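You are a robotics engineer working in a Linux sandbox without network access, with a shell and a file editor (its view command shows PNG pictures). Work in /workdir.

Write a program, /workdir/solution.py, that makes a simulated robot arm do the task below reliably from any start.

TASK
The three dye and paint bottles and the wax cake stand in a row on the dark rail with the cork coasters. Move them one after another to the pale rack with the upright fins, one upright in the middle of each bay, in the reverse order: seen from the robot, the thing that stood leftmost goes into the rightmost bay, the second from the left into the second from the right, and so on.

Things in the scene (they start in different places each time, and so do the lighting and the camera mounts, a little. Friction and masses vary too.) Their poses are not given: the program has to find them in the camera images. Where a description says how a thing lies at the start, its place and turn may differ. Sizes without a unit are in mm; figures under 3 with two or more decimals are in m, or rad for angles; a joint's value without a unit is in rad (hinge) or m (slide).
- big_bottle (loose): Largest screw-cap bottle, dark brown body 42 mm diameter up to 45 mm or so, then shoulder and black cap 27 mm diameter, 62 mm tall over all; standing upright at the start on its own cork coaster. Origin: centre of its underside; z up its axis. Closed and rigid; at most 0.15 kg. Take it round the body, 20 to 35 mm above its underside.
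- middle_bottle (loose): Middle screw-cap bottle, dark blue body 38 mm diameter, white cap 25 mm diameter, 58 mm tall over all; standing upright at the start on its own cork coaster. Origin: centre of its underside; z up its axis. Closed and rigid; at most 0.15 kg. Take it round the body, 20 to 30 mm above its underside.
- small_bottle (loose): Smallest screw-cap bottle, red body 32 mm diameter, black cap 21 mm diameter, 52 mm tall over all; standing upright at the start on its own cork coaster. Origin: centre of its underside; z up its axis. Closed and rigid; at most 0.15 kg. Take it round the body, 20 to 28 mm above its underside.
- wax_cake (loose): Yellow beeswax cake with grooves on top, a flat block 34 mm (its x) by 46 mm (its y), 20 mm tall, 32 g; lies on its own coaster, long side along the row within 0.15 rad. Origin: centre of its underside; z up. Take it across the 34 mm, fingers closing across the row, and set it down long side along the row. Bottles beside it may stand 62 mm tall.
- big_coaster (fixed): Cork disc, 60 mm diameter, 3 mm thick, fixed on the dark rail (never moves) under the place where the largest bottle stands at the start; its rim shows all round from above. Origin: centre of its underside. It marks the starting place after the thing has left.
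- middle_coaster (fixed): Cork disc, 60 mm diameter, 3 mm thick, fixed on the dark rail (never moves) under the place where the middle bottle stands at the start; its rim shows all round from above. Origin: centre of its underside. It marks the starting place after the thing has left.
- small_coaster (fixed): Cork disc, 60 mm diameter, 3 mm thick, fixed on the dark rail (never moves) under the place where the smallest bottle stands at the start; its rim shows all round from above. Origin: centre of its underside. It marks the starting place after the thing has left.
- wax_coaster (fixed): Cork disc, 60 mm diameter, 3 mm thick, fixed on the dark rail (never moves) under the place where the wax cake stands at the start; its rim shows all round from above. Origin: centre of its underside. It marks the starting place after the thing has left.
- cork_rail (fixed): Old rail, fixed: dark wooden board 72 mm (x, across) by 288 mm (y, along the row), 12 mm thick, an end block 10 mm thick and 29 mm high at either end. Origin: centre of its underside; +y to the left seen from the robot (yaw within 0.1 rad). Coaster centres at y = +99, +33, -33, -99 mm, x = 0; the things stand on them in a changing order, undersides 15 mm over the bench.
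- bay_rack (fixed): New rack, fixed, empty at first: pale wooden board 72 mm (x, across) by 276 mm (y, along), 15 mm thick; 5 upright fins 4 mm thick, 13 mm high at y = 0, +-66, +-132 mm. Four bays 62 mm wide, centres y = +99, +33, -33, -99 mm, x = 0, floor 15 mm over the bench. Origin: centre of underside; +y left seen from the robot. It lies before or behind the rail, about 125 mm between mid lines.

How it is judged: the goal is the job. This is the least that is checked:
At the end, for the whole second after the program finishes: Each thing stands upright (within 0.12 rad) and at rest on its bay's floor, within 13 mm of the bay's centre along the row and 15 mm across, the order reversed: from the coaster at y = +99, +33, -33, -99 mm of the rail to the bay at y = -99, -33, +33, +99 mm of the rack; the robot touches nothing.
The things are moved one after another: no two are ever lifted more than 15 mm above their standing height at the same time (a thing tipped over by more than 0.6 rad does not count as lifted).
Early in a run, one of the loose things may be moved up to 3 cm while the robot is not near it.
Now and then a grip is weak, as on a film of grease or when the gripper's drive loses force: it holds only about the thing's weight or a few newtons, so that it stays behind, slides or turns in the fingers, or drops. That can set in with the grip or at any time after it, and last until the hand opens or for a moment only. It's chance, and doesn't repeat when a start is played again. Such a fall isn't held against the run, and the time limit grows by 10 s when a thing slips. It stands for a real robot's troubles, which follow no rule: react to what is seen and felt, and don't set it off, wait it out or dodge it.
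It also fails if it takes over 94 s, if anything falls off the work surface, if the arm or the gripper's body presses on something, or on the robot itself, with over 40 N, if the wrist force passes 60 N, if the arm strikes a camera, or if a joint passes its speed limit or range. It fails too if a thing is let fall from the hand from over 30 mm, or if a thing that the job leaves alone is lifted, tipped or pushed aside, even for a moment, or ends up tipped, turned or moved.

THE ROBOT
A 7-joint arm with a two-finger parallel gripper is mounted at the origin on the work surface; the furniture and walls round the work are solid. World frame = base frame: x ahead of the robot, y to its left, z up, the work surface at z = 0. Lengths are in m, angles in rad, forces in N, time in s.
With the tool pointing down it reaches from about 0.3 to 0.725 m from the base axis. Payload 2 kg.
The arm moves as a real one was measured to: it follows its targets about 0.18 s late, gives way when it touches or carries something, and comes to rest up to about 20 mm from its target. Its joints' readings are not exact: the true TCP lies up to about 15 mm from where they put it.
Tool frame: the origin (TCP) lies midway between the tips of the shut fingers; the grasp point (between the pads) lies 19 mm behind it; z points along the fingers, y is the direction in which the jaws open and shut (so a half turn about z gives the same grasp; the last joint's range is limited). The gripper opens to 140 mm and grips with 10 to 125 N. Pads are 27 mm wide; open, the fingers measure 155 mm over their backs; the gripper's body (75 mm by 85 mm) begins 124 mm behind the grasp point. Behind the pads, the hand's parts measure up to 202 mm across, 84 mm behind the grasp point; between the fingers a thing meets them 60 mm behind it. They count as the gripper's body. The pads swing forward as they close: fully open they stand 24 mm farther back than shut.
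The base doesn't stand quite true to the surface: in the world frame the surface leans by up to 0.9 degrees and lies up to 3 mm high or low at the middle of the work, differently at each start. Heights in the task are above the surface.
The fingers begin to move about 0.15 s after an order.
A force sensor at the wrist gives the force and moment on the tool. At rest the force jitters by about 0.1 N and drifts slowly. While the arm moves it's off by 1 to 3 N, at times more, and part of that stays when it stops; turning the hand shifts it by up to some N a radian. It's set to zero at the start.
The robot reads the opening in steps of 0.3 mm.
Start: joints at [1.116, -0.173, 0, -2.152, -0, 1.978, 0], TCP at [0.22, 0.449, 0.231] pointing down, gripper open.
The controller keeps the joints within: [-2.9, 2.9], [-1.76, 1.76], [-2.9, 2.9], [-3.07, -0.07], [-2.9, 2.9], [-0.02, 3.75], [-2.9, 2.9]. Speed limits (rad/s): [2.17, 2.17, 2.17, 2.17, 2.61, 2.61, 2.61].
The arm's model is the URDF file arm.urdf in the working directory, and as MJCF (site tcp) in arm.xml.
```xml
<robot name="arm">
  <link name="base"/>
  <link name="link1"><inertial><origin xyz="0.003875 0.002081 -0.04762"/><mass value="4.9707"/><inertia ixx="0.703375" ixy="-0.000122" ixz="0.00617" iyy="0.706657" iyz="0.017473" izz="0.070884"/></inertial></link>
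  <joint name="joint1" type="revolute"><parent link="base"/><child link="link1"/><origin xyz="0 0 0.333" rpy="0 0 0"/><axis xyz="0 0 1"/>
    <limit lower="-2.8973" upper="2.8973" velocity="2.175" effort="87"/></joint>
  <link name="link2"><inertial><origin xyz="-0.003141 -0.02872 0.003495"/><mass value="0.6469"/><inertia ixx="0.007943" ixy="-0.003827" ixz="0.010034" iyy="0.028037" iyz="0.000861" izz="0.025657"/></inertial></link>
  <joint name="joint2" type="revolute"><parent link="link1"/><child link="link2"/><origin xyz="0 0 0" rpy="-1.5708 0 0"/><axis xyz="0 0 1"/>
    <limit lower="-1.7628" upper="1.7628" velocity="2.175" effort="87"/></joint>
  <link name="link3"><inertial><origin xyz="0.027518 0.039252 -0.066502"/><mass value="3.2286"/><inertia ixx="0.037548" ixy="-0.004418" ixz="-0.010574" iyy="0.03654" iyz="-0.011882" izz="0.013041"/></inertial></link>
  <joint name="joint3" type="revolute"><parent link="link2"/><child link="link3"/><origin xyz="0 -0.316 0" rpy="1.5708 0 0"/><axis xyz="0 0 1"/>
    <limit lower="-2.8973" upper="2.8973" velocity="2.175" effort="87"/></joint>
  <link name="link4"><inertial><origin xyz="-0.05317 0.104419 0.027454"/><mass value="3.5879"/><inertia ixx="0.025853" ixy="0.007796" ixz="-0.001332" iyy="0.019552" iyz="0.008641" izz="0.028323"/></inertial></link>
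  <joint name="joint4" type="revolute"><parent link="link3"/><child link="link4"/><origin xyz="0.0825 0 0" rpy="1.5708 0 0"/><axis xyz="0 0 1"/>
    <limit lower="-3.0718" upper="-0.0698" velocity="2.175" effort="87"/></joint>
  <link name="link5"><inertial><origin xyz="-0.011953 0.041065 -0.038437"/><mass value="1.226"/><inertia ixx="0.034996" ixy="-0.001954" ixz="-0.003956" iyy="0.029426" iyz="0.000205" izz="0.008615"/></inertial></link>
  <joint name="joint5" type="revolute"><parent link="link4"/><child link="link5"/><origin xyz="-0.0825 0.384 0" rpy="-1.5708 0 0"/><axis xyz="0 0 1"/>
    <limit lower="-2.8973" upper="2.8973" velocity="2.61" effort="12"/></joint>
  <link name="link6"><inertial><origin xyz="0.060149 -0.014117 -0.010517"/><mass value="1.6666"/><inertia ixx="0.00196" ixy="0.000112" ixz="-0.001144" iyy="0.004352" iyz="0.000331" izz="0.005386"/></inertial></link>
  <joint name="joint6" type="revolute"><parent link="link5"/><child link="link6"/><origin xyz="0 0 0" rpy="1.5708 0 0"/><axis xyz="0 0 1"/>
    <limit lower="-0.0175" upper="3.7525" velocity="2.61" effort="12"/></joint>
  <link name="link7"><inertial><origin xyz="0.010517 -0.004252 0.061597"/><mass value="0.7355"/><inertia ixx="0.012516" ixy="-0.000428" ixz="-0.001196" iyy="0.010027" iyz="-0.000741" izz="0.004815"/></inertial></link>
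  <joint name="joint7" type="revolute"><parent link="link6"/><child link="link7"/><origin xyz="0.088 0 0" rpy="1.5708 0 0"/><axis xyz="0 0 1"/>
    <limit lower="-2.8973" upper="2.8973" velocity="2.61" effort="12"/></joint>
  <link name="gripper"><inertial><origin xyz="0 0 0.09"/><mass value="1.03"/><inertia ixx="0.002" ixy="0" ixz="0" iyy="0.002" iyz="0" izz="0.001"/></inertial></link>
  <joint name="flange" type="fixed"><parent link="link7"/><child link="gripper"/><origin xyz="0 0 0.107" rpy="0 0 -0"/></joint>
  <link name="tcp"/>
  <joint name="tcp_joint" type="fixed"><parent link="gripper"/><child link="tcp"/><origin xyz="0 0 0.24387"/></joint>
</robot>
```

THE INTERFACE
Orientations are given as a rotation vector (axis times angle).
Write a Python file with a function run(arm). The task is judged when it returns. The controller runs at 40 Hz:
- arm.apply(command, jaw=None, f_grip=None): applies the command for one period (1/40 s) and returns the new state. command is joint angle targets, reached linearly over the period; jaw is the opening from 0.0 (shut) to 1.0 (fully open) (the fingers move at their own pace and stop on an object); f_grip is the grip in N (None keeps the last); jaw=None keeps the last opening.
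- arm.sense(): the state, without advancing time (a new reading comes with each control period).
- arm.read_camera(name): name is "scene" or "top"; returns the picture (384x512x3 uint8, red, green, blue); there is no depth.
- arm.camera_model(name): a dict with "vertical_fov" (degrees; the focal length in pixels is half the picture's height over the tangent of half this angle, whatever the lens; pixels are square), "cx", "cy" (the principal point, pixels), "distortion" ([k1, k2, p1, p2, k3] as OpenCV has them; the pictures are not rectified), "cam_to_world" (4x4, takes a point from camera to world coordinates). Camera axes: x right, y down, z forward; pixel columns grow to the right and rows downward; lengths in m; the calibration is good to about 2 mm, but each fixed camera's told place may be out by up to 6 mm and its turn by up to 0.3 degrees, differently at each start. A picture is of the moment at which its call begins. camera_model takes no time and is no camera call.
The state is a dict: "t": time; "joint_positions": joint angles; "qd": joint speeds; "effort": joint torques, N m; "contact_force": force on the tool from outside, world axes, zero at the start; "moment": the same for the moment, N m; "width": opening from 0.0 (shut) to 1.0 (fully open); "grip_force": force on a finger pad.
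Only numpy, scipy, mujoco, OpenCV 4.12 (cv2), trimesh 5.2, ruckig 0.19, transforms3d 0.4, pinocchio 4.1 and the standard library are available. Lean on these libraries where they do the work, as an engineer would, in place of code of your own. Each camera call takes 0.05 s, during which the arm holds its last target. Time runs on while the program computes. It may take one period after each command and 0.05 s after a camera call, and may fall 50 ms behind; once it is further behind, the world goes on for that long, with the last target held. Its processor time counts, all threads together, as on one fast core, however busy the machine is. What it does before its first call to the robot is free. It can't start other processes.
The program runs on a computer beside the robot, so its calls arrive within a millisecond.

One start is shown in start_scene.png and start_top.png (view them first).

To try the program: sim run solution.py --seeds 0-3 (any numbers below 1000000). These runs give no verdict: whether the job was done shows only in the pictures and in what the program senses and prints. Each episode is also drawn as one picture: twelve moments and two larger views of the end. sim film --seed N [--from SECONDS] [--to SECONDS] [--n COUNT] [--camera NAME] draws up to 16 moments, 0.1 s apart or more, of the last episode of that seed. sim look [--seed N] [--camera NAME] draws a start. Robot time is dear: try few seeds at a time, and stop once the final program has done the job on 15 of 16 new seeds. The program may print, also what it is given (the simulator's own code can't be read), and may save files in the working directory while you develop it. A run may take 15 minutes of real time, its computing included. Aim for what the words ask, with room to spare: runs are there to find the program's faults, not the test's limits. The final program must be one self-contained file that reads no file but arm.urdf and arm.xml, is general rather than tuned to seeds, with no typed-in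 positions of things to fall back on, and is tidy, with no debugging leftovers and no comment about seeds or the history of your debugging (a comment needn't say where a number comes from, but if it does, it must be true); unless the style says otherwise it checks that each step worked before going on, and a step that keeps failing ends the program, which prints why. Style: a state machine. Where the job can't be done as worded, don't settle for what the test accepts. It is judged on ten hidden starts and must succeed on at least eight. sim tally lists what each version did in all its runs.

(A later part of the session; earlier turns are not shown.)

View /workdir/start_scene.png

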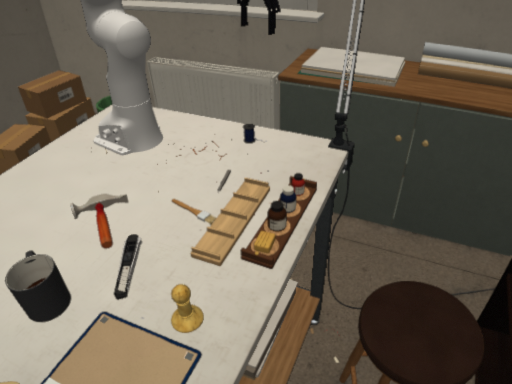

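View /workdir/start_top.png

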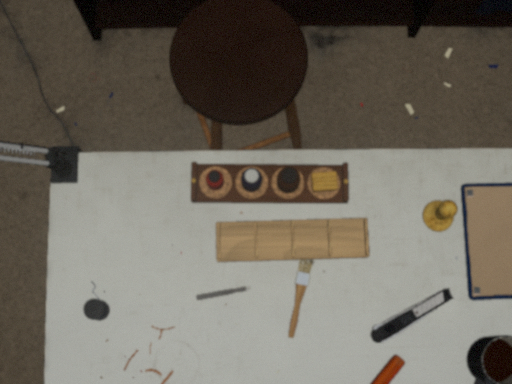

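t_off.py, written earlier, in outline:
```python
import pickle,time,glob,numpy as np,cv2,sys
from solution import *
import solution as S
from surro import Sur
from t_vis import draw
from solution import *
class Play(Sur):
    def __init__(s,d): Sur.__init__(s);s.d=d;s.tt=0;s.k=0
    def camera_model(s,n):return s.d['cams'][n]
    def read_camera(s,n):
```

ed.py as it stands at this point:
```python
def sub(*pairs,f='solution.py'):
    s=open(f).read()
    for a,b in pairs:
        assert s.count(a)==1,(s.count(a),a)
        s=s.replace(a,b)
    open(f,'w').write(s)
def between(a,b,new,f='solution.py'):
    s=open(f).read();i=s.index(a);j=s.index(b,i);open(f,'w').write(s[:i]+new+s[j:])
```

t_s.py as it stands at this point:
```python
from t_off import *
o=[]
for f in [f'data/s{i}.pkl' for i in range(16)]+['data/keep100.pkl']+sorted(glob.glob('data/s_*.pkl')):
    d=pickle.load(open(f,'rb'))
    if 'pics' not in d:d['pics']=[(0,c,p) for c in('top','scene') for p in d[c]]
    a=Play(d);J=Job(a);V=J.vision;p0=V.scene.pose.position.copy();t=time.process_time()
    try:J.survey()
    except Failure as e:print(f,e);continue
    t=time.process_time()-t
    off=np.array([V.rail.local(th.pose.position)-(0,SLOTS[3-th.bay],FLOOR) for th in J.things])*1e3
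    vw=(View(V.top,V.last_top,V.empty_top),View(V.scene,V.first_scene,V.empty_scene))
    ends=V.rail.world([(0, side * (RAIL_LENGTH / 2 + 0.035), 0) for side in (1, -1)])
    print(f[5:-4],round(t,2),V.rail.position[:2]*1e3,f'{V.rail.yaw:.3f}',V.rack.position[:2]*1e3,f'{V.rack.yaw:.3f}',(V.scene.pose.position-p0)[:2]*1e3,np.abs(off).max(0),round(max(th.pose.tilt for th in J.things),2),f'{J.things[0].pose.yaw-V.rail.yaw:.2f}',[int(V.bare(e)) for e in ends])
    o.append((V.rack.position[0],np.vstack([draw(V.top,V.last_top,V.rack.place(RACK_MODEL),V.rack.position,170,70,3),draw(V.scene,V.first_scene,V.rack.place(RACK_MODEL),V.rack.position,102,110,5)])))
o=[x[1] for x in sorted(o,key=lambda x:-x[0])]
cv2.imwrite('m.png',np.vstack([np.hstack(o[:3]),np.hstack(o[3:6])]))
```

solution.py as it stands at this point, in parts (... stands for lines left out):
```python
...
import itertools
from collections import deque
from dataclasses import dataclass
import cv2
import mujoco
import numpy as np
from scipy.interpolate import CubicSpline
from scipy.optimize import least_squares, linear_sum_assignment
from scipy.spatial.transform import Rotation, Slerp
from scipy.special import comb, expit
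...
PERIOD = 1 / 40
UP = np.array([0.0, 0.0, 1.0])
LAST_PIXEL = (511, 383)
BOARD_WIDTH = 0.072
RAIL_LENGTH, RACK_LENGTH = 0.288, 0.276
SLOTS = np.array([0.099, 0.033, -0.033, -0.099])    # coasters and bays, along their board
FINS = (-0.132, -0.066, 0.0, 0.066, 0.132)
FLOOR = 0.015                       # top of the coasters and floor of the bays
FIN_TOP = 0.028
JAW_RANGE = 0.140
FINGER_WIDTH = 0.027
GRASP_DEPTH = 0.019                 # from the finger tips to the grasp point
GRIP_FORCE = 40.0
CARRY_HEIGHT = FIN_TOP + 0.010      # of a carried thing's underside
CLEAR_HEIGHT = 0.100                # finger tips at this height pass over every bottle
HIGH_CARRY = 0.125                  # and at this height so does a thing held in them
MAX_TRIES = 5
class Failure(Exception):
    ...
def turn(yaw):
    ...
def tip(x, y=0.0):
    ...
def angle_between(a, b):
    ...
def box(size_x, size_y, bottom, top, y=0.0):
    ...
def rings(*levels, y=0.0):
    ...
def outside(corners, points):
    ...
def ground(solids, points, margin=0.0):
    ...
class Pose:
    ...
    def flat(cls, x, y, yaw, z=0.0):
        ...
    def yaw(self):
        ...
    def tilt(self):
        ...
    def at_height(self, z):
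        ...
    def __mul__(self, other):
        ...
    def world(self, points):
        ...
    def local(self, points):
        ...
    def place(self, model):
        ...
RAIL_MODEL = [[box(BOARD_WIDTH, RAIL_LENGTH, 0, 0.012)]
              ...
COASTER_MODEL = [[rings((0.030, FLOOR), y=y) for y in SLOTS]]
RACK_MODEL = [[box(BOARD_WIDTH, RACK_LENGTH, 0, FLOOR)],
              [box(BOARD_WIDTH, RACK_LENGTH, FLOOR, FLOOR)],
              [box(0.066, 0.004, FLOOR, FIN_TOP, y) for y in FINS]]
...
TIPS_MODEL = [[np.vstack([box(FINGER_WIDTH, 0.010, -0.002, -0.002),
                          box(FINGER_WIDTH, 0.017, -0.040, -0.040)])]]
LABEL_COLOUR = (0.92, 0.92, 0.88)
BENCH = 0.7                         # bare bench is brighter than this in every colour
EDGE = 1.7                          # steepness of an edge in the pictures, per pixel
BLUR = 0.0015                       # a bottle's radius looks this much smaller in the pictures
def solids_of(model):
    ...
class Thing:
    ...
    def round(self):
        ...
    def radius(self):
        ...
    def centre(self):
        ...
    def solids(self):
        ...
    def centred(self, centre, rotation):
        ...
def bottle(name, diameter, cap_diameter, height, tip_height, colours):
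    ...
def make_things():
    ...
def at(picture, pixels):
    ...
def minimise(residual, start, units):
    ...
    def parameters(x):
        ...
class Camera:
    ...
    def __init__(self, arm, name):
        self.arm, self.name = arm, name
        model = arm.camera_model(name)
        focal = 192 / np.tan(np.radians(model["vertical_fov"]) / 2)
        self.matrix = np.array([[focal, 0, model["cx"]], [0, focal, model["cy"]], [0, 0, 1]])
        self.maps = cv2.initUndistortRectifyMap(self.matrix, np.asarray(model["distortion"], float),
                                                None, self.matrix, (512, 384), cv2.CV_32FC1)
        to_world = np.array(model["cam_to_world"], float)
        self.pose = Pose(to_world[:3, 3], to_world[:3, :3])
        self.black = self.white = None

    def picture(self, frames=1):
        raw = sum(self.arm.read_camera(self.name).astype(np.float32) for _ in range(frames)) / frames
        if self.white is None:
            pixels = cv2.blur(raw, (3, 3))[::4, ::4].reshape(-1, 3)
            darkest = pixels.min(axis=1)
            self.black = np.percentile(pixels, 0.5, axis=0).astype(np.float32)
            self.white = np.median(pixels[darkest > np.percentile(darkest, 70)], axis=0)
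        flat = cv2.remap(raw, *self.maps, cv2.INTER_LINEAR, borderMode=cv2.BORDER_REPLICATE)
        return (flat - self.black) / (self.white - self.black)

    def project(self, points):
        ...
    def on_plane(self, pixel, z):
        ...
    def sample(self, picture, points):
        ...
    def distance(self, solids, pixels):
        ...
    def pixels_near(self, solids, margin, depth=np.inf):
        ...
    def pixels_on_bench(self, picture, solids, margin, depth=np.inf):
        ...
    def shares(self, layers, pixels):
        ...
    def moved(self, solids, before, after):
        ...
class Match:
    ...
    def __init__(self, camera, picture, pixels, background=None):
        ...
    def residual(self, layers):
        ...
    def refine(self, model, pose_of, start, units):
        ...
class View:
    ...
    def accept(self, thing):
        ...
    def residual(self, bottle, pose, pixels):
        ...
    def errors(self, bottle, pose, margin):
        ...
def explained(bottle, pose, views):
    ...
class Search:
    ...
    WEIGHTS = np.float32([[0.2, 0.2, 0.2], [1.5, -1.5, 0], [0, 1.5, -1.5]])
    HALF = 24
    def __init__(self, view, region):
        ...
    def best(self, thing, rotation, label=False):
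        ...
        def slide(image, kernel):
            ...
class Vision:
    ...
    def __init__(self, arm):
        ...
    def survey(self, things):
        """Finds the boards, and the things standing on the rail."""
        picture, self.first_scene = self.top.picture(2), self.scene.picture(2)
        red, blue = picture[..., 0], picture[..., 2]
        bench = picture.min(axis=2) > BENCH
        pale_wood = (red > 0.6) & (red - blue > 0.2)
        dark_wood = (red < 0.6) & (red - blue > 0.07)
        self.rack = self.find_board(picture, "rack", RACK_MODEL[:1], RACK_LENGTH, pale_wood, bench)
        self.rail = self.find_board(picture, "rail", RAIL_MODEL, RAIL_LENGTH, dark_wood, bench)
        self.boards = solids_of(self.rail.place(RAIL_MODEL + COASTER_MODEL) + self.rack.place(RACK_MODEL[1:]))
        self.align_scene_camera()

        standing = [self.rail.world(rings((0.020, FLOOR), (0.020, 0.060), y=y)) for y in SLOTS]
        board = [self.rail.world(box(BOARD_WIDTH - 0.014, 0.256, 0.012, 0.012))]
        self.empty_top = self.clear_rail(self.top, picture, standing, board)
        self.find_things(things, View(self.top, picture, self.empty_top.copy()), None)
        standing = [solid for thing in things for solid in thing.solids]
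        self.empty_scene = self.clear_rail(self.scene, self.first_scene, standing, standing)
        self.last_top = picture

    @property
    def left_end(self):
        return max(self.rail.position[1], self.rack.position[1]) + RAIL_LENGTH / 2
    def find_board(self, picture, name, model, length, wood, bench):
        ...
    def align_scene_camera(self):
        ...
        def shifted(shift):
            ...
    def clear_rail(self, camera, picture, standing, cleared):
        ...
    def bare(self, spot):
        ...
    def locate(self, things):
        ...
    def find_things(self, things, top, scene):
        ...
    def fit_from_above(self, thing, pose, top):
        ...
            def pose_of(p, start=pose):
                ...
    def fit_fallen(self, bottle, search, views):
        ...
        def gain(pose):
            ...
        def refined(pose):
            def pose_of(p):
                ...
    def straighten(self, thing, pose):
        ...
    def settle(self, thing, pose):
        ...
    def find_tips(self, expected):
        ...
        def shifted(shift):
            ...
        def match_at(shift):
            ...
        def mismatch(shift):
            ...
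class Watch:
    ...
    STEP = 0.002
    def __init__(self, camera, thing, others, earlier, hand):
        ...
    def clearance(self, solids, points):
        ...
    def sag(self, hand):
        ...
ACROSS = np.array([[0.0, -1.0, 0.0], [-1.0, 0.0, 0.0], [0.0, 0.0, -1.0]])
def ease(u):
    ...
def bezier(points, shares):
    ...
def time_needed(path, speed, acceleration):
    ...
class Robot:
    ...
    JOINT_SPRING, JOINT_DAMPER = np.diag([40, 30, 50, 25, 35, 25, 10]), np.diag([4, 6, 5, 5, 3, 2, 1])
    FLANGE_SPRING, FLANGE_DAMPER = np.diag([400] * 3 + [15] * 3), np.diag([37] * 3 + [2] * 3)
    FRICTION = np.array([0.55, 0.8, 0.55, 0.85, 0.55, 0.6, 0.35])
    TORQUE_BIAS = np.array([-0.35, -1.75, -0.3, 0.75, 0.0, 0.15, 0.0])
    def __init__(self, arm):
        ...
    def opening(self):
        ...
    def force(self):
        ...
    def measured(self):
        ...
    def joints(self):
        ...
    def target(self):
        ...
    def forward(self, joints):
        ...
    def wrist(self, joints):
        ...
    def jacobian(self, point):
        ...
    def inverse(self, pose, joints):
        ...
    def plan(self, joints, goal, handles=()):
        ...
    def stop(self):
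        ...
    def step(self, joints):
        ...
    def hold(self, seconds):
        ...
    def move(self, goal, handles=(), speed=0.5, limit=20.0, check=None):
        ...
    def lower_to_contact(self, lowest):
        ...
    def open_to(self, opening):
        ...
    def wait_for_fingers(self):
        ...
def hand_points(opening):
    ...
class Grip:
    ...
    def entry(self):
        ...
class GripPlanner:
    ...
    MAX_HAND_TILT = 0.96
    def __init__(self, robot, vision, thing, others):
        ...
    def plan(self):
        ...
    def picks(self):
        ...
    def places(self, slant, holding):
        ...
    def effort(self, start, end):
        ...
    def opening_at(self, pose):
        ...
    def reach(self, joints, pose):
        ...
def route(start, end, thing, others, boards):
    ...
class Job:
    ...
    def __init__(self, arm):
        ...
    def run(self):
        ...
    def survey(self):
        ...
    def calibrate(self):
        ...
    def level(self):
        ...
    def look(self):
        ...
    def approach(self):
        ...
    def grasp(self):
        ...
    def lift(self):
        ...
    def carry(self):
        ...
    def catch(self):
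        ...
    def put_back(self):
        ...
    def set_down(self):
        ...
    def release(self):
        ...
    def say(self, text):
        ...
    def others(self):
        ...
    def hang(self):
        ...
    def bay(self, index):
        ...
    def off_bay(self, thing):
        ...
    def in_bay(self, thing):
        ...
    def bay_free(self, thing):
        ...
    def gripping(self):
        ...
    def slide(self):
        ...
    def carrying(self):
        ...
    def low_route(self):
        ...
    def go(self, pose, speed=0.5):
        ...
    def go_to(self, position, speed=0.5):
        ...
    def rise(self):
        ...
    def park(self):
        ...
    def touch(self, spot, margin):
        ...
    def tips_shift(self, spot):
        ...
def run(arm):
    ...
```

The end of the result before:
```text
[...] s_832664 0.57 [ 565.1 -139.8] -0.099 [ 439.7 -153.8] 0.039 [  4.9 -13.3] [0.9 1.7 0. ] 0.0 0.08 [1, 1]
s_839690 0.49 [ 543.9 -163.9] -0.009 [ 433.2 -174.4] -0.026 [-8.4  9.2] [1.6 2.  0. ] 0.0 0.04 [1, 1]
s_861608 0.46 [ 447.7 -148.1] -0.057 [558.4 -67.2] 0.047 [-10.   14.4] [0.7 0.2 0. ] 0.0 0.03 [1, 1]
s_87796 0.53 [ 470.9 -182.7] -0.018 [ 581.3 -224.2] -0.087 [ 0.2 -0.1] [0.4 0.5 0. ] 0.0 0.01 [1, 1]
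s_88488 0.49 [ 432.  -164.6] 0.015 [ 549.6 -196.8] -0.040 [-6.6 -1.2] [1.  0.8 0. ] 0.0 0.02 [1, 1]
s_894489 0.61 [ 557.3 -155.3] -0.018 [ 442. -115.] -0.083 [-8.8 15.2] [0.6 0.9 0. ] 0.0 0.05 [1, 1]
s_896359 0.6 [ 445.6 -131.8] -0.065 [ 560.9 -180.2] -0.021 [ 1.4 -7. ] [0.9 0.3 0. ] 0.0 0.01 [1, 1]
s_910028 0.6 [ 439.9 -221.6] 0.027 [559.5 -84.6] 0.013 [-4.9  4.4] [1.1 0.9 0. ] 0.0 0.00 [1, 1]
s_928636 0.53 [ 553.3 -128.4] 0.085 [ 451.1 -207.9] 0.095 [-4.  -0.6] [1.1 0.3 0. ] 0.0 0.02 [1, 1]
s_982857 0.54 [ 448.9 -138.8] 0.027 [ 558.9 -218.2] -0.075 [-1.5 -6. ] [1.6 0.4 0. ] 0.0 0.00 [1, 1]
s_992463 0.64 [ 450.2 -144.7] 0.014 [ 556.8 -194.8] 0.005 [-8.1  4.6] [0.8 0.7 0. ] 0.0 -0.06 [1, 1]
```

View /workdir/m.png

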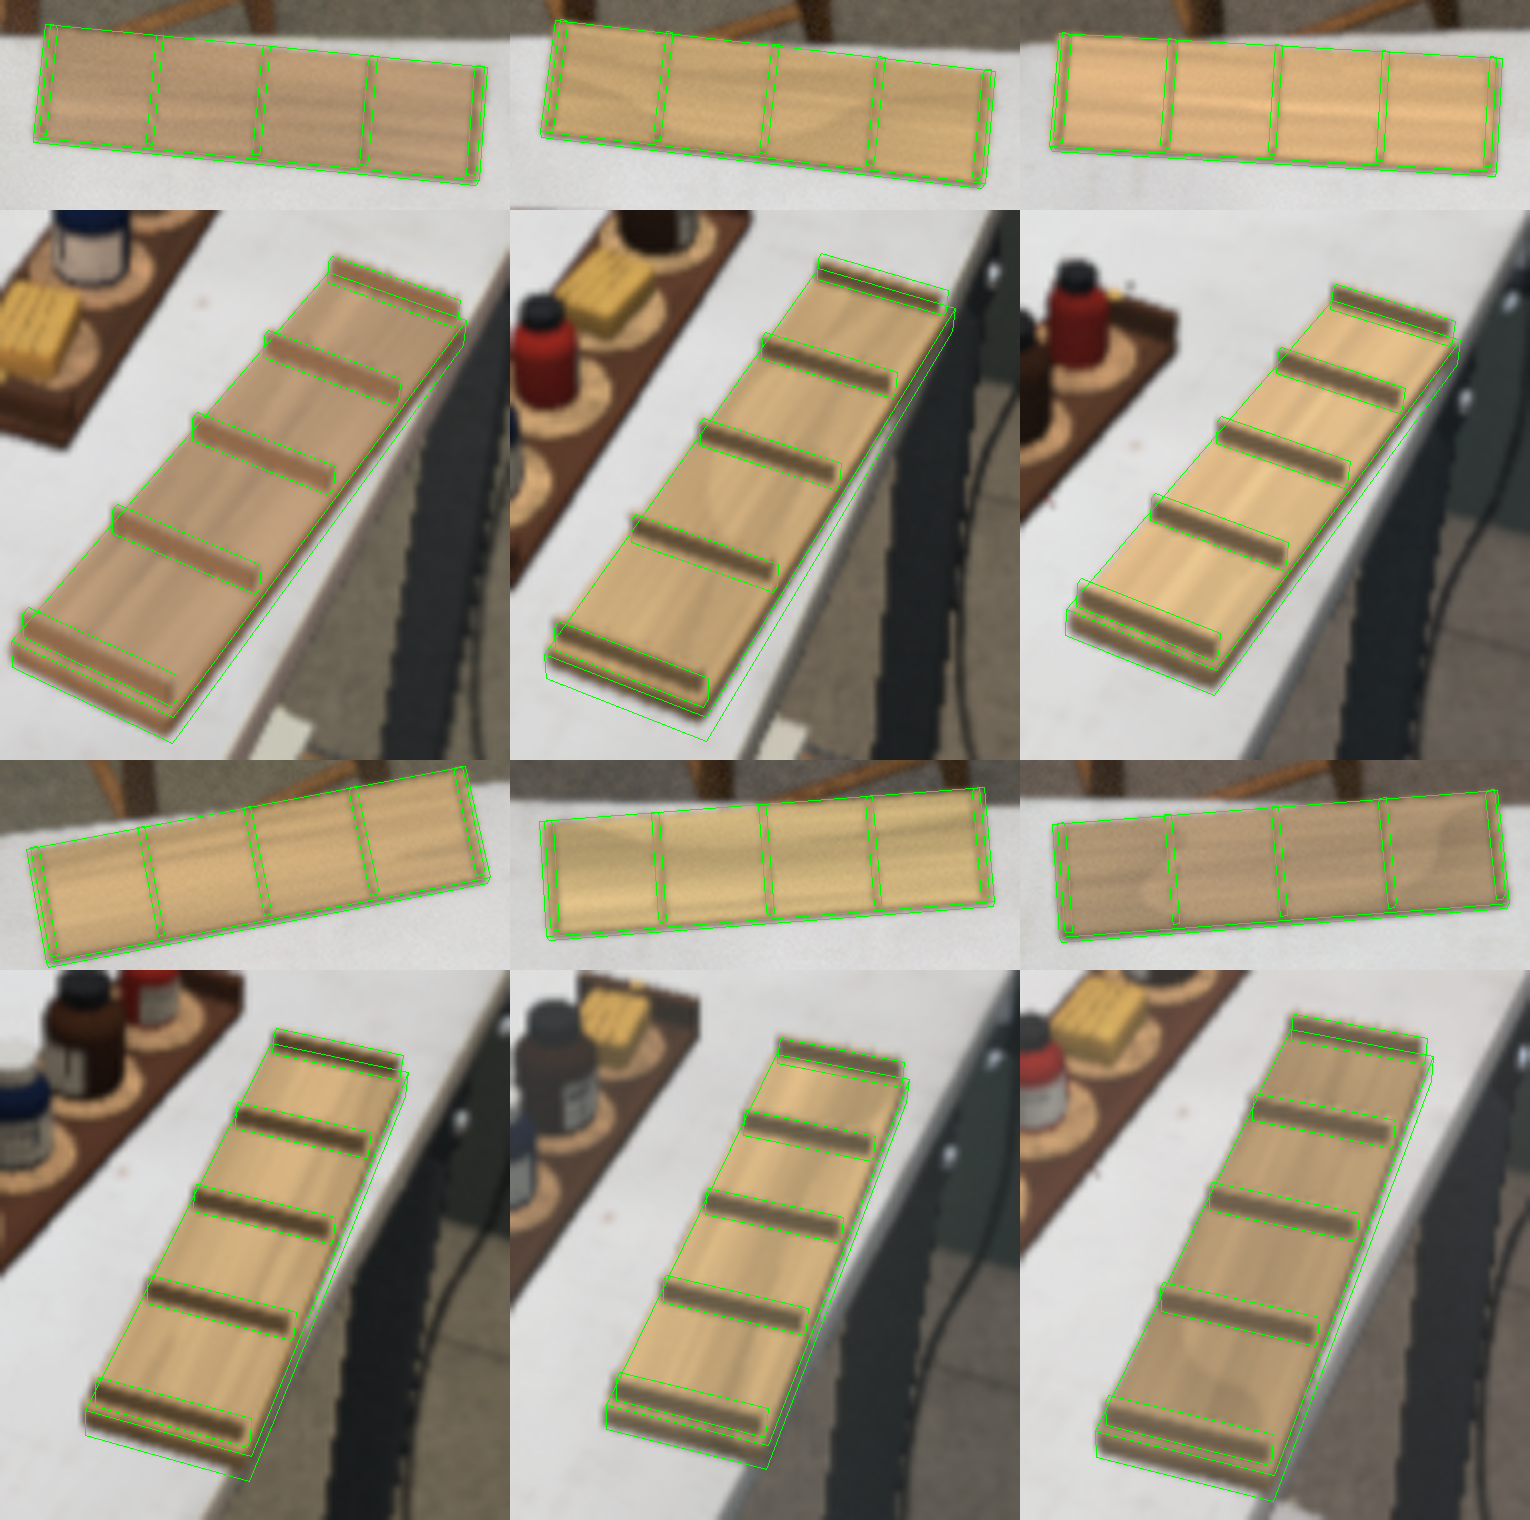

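```bash
cd /workdir; cat > t_c.py <<'E'
from t_off import *
np.set_printoptions(precision=2)
R=[];F=[]
for f in [f'data/s{i}.pkl' for i in range(16)]+sorted(glob.glob('data/s_*.pkl')):
    d=pickle.load(open(f,'rb'));d['pics']=[(0,c,p) for c in('top','scene') for p in d[c]]
    a=Play(d);J=Job(a);V=J.vision;J.survey();w=J.things[0];pic=V.last_top
    wc=at(pic,V.top.pixels_near(w.solids,-3)).mean(0)
    rp=at(pic,V.top.pixels_near([V.rack.world(RACK_MODEL[1][0])],-3));rc=rp.mean(0)
    px=V.top.pixels_near([V.rail.world(box(.072,.26,.012,.012))],-2);dp=at(pic,px[V.top.distance(V.rail.place(COASTER_MODEL)[0],px)>2])
    R.append([*np.percentile(rp[:,0],[5]),*np.percentile(rp[:,0]-rp[:,2],[5]),*np.percentile(dp[:,0],[95]),*np.percentile(dp[:,0]-dp[:,2],[20]),(((wc-rc)@Search.WEIGHTS.T)**2).sum()])
    # move the wax's pixels on to the rack
    p2=pic.copy();px=V.top.pixels_near(w.solids,3);al=V.top.shares(w.pose.place(w.model),px)[:,:1];sh=np.round(V.top.project(J.bay(w.bay))-V.top.project(w.pose.position)).astype(int)
    q=px+sh;p2[q[:,1],q[:,0]]=al*at(pic,px)+(1-al)*at(pic,q);p2[px[:,1],px[:,0]]=at(V.empty_top,px);p2+=np.random.randn(*p2.shape).astype('f')*.007
    top=View(V.top,p2,V.empty_top.copy());[top.accept(t) for t in J.things[1:]]
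    S_=Search(top,(V.rail.position+V.rack.position)/2+box(.45,.5,0,0));sc=max(S_.best(w,turn(V.rail.yaw+y))[0] for y in np.arange(-4,4)*np.pi/8)
    V.find_things([w],top,None);F.append([sc,*np.abs(J.off_bay(w)[:2])*1e3])
R=np.array(R);print('rackR rackR-B railR railR-B energy',R.min(0)*1,R.max(0),np.sort(R[:,4])[:5]*100);F=np.array(F);print(F.min(0),F.max(0))
E
OMP_NUM_THREADS=1 python t_c.py
```

```text
rackR rackR-B railR railR-B energy [0.69 0.25 0.32 0.13 0.03] [0.96 0.41 0.5  0.25 0.1 ] [3.02 3.2  4.29 4.36 4.36]
[0.29 0.03 0.05] [0.8  2.29 3.47]
```

```bash
cd /workdir; python - <<'E'
from ed import *
sub(("(red > 0.6) & (red - blue > 0.2)","(red > 0.55) & (red - blue > 0.15)"),
("        self.last_top = picture\n","""        self.last_top = picture
        for thing in things:
            if not thing.round:     # the wax is so like the rack that its exact colour matters
                thing.colours = [np.median(at(picture, self.top.pixels_near(thing.solids, -2)), axis=0)]
"""))
E
OMP_NUM_THREADS=1 python t_c.py | tail -1;  OMP_NUM_THREADS=1 python t_s.py | grep -c '\[1, [01]\]$'; sim run solution.py --seeds 300-307 > o1.txt; grep -v -e 'upright) to' -e drawn -e printed o1.txt | sed 's/ from its bay.s centre//; s/(forces.*limit)//'
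```

```text
[0.49 0.   0.04] [0.79 2.3  3.48]
57
seed 300: ran (50.05 s, 0.42 s of it while the program computed)
  peaks : {'wrist_N': 9.05, 'joint_speed': 0.58}
     23.4 s  the big bottle is now -2 mm across and -1 mm along
     31.6 s  the middle bottle is now -1 mm across and -0 mm along
     39.7 s  the wax cake is now -0 mm across and +2 mm along
     48.6 s  the small bottle is now -1 mm across and +1 mm along
     48.6 s  done: every thing stands in its bay
seed 301: ran (52.89 s, 0.47 s of it while the program computed)
  peaks : {'wrist_N': 7.78, 'joint_speed': 0.62}
     23.9 s  the small bottle is now -3 mm across and -1 mm along
     32.2 s  the wax cake is now -2 mm across and -0 mm along
     41.3 s  the middle bottle is now -1 mm across and +2 mm along
     51.4 s  the big bottle is now -0 mm across and +4 mm along
     51.4 s  done: every thing stands in its bay
seed 302: ran (59.38 s, 0.4 s of it while the program computed)
  peaks : {'wrist_N': 8.73, 'joint_speed': 0.62}
     24.7 s  the small bottle is now +1 mm across and -4 mm along
     33.9 s  the big bottle is now +2 mm across and -1 mm along
     42.3 s  the middle bottle is now +3 mm across and -1 mm along
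     45.8 s  the grip has gone weak
     57.9 s  the wax cake is now +4 mm across and +2 mm along
     57.9 s  done: every thing stands in its bay
seed 303: ran (55.38 s, 0.41 s of it while the program computed)
  peaks : {'wrist_N': 8.97, 'joint_speed': 0.61}
     16.4 s  the wax cake has moved since the last look
     28.4 s  the wax cake is now -2 mm across and -3 mm along
     37.4 s  the middle bottle is now -0 mm across and -1 mm along
     45.6 s  the small bottle is now +1 mm across and +0 mm along
     53.9 s  the big bottle is now +0 mm across and +1 mm along
     53.9 s  done: every thing stands in its bay
seed 304: ran (50.29 s, 0.42 s of it while the program computed)
  peaks : {'wrist_N': 7.41, 'joint_speed': 0.6}
     23.5 s  the small bottle is now -0 mm across and +2 mm along
     31.6 s  the big bottle is now +0 mm across and +3 mm along
     39.7 s  the middle bottle is now +1 mm across and +2 mm along
     48.8 s  the wax cake is now +1 mm across and +4 mm along
     48.8 s  done: every thing stands in its bay
seed 305: ran (49.53 s, 0.4 s of it while the program computed)
  peaks : {'wrist_N': 9.14, 'joint_speed': 0.62}
     23.5 s  the big bottle is now -2 mm across and -2 mm along
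     31.7 s  the small bottle is now -1 mm across and -1 mm along
     39.6 s  the wax cake is now -1 mm across and +1 mm along
     48.1 s  the middle bottle is now +0 mm across and +2 mm along
     48.1 s  done: every thing stands in its bay
seed 306: ran (52.37 s, 0.44 s of it while the program computed)
  peaks : {'wrist_N': 6.74, 'joint_speed': 0.59}
     23.7 s  the small bottle is now -2 mm across and -0 mm along
     31.9 s  the big bottle is now -0 mm across and +1 mm along
     40.8 s  the middle bottle is now -0 mm across and +2 mm along
     50.9 s  the wax cake is now -0 mm across and +5 mm along
     50.9 s  done: every thing stands in its bay
seed 307: ran (51.33 s, 0.38 s of it while the program computed)
  peaks : {'wrist_N': 7.15, 'joint_speed': 0.6}
     23.7 s  the small bottle is now -0 mm across and +1 mm along
     31.7 s  the wax cake is now -0 mm across and +4 mm along
     40.2 s  the big bottle is now +1 mm across and +3 mm along
     49.9 s  the middle bottle is now +1 mm across and +3 mm along
     49.9 s  done: every thing stands in its bay
8 run
```

```bash
cd /workdir; cat > p4.py <<'E'
class J(Job):
    def grasp(s): return None
def run(arm):
    a=Rec(arm);J(a).run();a.save('d')
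E
cat solution.py rec.py p4.py > dev.py; sim run dev.py --seeds 303 | tee o.txt; k=$(grep saved o.txt | awk '{print $2}'); python - <<E
import pickle,cv2,numpy as np
d=pickle.load(open('data/d_$k.pkl','rb'));S=[(t,p) for t,n,p in d['pics'] if n=='scene' and t>12];print([t for t,p in S])
z=lambda p:cv2.resize(p[150:320,190:350],None,fx=3,fy=3)
cv2.imwrite('m.png',np.hstack([z(S[0][1]),z(S[1][1]),z(np.clip(cv2.absdiff(S[0][1],S[1][1])*4.,0,255).astype('uint8'))])[...,::-1])
E
```

View /workdir/m.png

```text
seed 303: ran (21.8 s, 0.55 s of it while the program computed)
  peaks (forces smoothed over 0.04 s; joint_speed as a share of its limit): {'wrist_N': 8.97, 'joint_speed': 0.61}
  printed:
     14.7 s  moving the wax cake (upright) to bay 1 from the left
     16.6 s  the wax cake has moved since the last look
     18.6 s  moving the wax cake (upright) to bay 1 from the left
     20.5 s  done: every thing stands in its bay
    saved 426848
seed 303 drawn, picture: /workdir/pics/film_113_303.png
1 run
[14.65, 16.6, 18.55]
```

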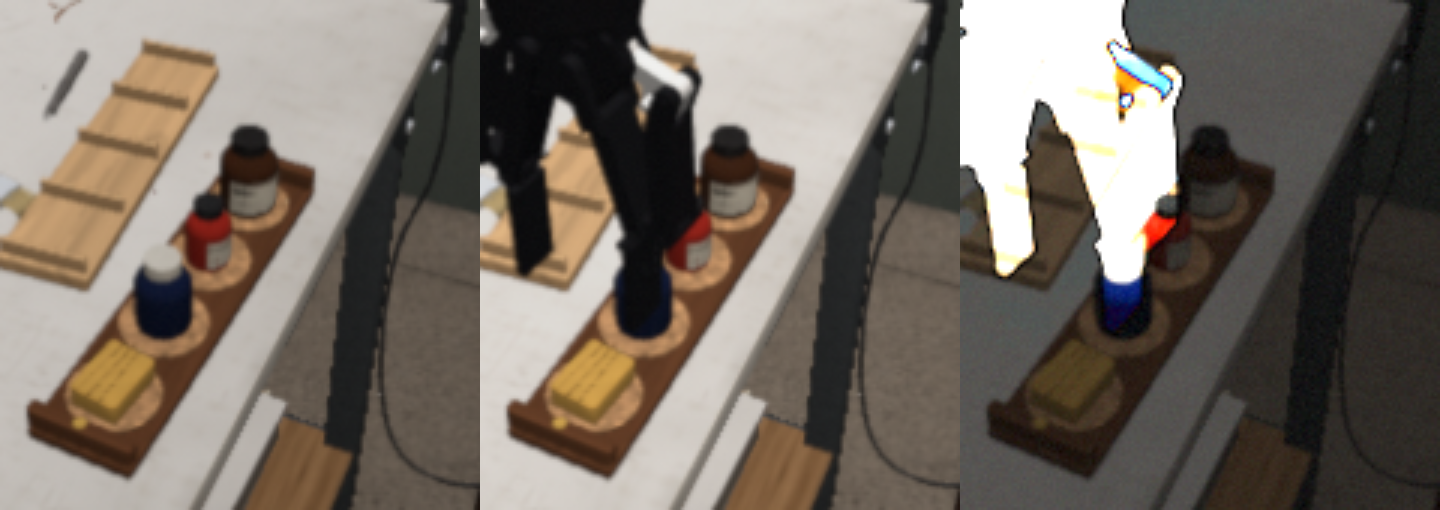

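```bash
cd /workdir; python - <<'E'
from ed import *
sub(('''        flat = cv2.remap(raw, *self.maps, cv2.INTER_LINEAR, borderMode=cv2.BORDER_REPLICATE)
        return (flat - self.black) / (self.white - self.black)
''','''            self.first = raw[::8, ::8]
        # The exposure changes when the black hand comes into view.
        bright = self.first.min(axis=2) > self.white.min() / 2
        gain = np.median(self.first[bright] / (raw[::8, ::8][bright] + 1e-3), axis=0)
        flat = cv2.remap(raw, *self.maps, cv2.INTER_LINEAR, borderMode=cv2.BORDER_REPLICATE)
        return (gain * flat - self.black) / (self.white - self.black)
'''),("self.black = self.white = None","self.black = self.white = self.first = None"))
E
cat > t_p.py <<'E'
from t_off import *
d=pickle.load(open('data/d_426848.pkl','rb'));a=Play(d);J=Job(a);J.survey();V=J.vision
a.tt=14.65;A=V.scene.picture();a.tt=16.6;t=time.process_time();B=V.scene.picture();print(B.dtype,time.process_time()-t,V.scene.moved(J.things[0].solids,A,B),np.abs(A-B)[270:290,205:230].mean()*100)
g=np.random.default_rng(0);from collections import Counter;C=Counter()
for i in range(16):
    d=pickle.load(open(f'data/s{i}.pkl','rb'));d['pics']=[(0,c,p) for c in('top','scene') for p in d[c]];a=Play(d);J=Job(a);J.survey();V=J.vision;R=J.robot;J.park();P=[t.pose for t in J.things]
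    for rep in range(8):
        for t,p in zip(J.things,P):t.pose=p
        while 1:
            m=J.things[g.integers(4)];p0=m.pose;an=g.uniform(0,6.28);m.pose=Pose(p0.position+g.uniform(.015,.03)*np.array([np.cos(an),np.sin(an),0]),p0.rotation)
            ob=[s for t in J.things if t is not m for s in t.solids]+V.boards[1:3]
            if ground(ob,m.pose.world(m.surface),.002).max()==0:break
            m.pose=p0
        m.pose=V.settle(m,m.pose)
        for th in sorted(J.things,key=lambda t:t.bay):
            J.thing=th
            try:gr=GripPlanner(R,V,th,J.others).plan()
            except Failure:C['nogrip']+=1;print(i,th.name,m.name,V.rail.local(m.pose.position)*1e3,m.pose.tilt);break
            h=route(gr.pick.position,gr.place.position,th,J.others,(V.rail,V.rack));C['high' if h is None else 'low']+=1;C[f'open+{(gr.pick_opening-th.width)*1e3:.0f}']+=1
            th.pose=Pose(J.bay(th.bay),V.rack.rotation)
print(C)
E
OMP_NUM_THREADS=1 python t_p.py; OMP_NUM_THREADS=1 python t_off.py data/r_[1346][0-9][0-9][0-9][0-9][0-9].pkl data/d_[0-9]*.pkl 2>&1 | cut -c1-150 | grep -v 142421
```

```text
float32 0.005914875999999847 False 0.3696406
1 small bottle small bottle [  5.6 -74.8  15. ] 0.0
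Counter({'open+34': 505, 'low': 490, 'high': 18, 'open+24': 3, 'nogrip': 1})
data/r_101698.pkl 0.57
  24.4 0.07s [] wax cake [-0.6 -0.7 15. ] tilt 0.00 True
  33.1 0.04s [0.91] middle bottle [ 0.4  3.  15. ] tilt 0.00 True
  41.5 0.03s [0.92] small bottle [ 0.8  3.2 15. ] tilt 0.00 True
  49.9 0.04s [0.97] big bottle [ 0.7  2.6 15. ] tilt 0.00 True
data/r_184609.pkl 0.57
  24.9 0.04s [0.91] small bottle [-3.5 -3.6 15. ] tilt 0.00 True
  33.2 0.05s [0.91] middle bottle [-2.4 -1.1 15. ] tilt 0.00 True
  41.5 0.10s [] wax cake [-2.  -1.3 15. ] tilt 0.00 True
  50.4 0.06s [0.89] big bottle [-1.  0. 15.] tilt 0.00 True
data/r_313171.pkl 0.63
  24.1 0.04s [0.85] middle bottle [ 2.   2.2 15. ] tilt 0.00 True
  32.7 0.06s [] wax cake [ 0.2  0.8 15. ] tilt 0.00 True
  40.9 0.04s [0.87] big bottle [ 0.2  3.9 15. ] tilt 0.00 True
  49.4 0.04s [0.89] small bottle [-1.1  3.7 15. ] tilt 0.00 True
data/r_404278.pkl 0.57
  24.1 0.05s [0.97] big bottle [-0.5  0.8 15. ] tilt 0.00 True
  32.3 0.05s [0.96] middle bottle [-0.   2.7 15. ] tilt 0.00 True
  40.4 0.04s [0.94] small bottle [ 0.5  2.9 15. ] tilt 0.00 True
  49.0 0.07s [] wax cake [ 0.   3.2 15. ] tilt 0.00 True
data/r_609908.pkl 0.61
  24.3 0.04s [0.91] big bottle [-0.1 -3.3 15. ] tilt 0.00 True
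  33.2 0.04s [0.9] middle bottle [ 0.5 -1.7 15. ] tilt 0.00 True
  41.6 0.06s [] wax cake [-0.2 -0.6 15. ] tilt 0.00 True
  50.2 0.03s [0.9] small bottle [ 1.4  0.9 15. ] tilt 0.00 True
data/r_698843.pkl 0.64
  23.6 0.05s [0.94] small bottle [-1.  -3.1 15. ] tilt 0.00 True
  32.5 0.08s [] wax cake [-0.6 -2.6 15. ] tilt 0.00 True
  40.7 0.04s [0.92] big bottle [ 0.4 -0.3 15. ] tilt 0.00 True
  49.2 0.04s [0.94] middle bottle [ 1.2  1.3 15. ] tilt 0.00 True
data/d_184637.pkl 0.5
  23.3 0.04s [0.93] small bottle [-1.7 -1.7 15. ] tilt 0.00 True
  31.5 0.04s [0.96] big bottle [-2.2 -1.1 15. ] tilt 0.00 True
  39.0 0.07s [] wax cake [-3.6  4.9 15. ] tilt 0.00 True
  48.7 0.04s [0.98] middle bottle [ 0.9  3.2 15. ] tilt 0.00 True
data/d_301131.pkl 0.58
  23.2 0.08s [] wax cake [18.8  0.4 15. ] tilt 0.00 False grip 0.04s tilts 0.00 0.00 open 0.068 0.068 z 0.021 0.021
  30.9 0.08s [] wax cake [-2.6  1.4 15. ] tilt 0.00 True
  39.3 0.04s [0.91] small bottle [-0.9  3.1 15. ] tilt 0.00 True
  46.1 0.91s [0.59, 0.91] middle bottle [-76.7  71.6  16.6] tilt 1.15 False grip 0.08s tilts 0.35 0.80 open 0.072 0.072 z 0.009 0.028
  65.4 0.04s [0.96] middle bottle [ 5.   4.5 15. ] tilt 0.00 True
  78.7 0.04s [0.96] big bottle [ 0.1  3.1 15. ] tilt 0.00 True
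data/d_426848.pkl 0.54
data/d_623844.pkl 0.56
  22.7 0.84s [0.48, 0.9] middle bottle [-11.9 -27.6  34.3] tilt 1.59 False grip 0.11s tilts 0.54 0.96 open 0.072 0.072 z 0.024 0.036
  37.4 0.04s [0.89] middle bottle [ 6.7  1.4 15. ] tilt 0.00 True
  45.5 0.06s [] wax cake [-1.3  1.2 15. ] tilt 0.00 True
  54.4 0.04s [0.88] small bottle [ 0.3  0.9 15. ] tilt 0.00 True
  60.6 0.04s [0.84] big bottle [116.3 207.7  15. ] tilt 0.00 False grip 0.03s tilts 0.00 0.00 open 0.076 0.076 z 0.024 0.024
  69.8 0.04s [0.93] big bottle [ 1.   1.7 15. ] tilt 0.00 True
data/d_813092.pkl 0.63
  21.7 0.96s [0.49, 0.95] small bottle [  16.2 -212.9   33.5] tilt 1.60 False grip 0.79s tilts 0.42 0.96 open 0.046 0.066 z 0.030 0.042
  37.3 0.04s [0.94] small bottle [ 5.9  3.  15. ] tilt 0.00 True
  43.8 0.08s [] wax cake [ 0.9 -1.8 15. ] tilt 0.00 True
  51.7 0.04s [0.97] middle bottle [ 1.4  4.2 15. ] tilt 0.00 True
  61.0 0.04s [0.98] big bottle [ 2.   4.2 15. ] tilt 0.00 True
```

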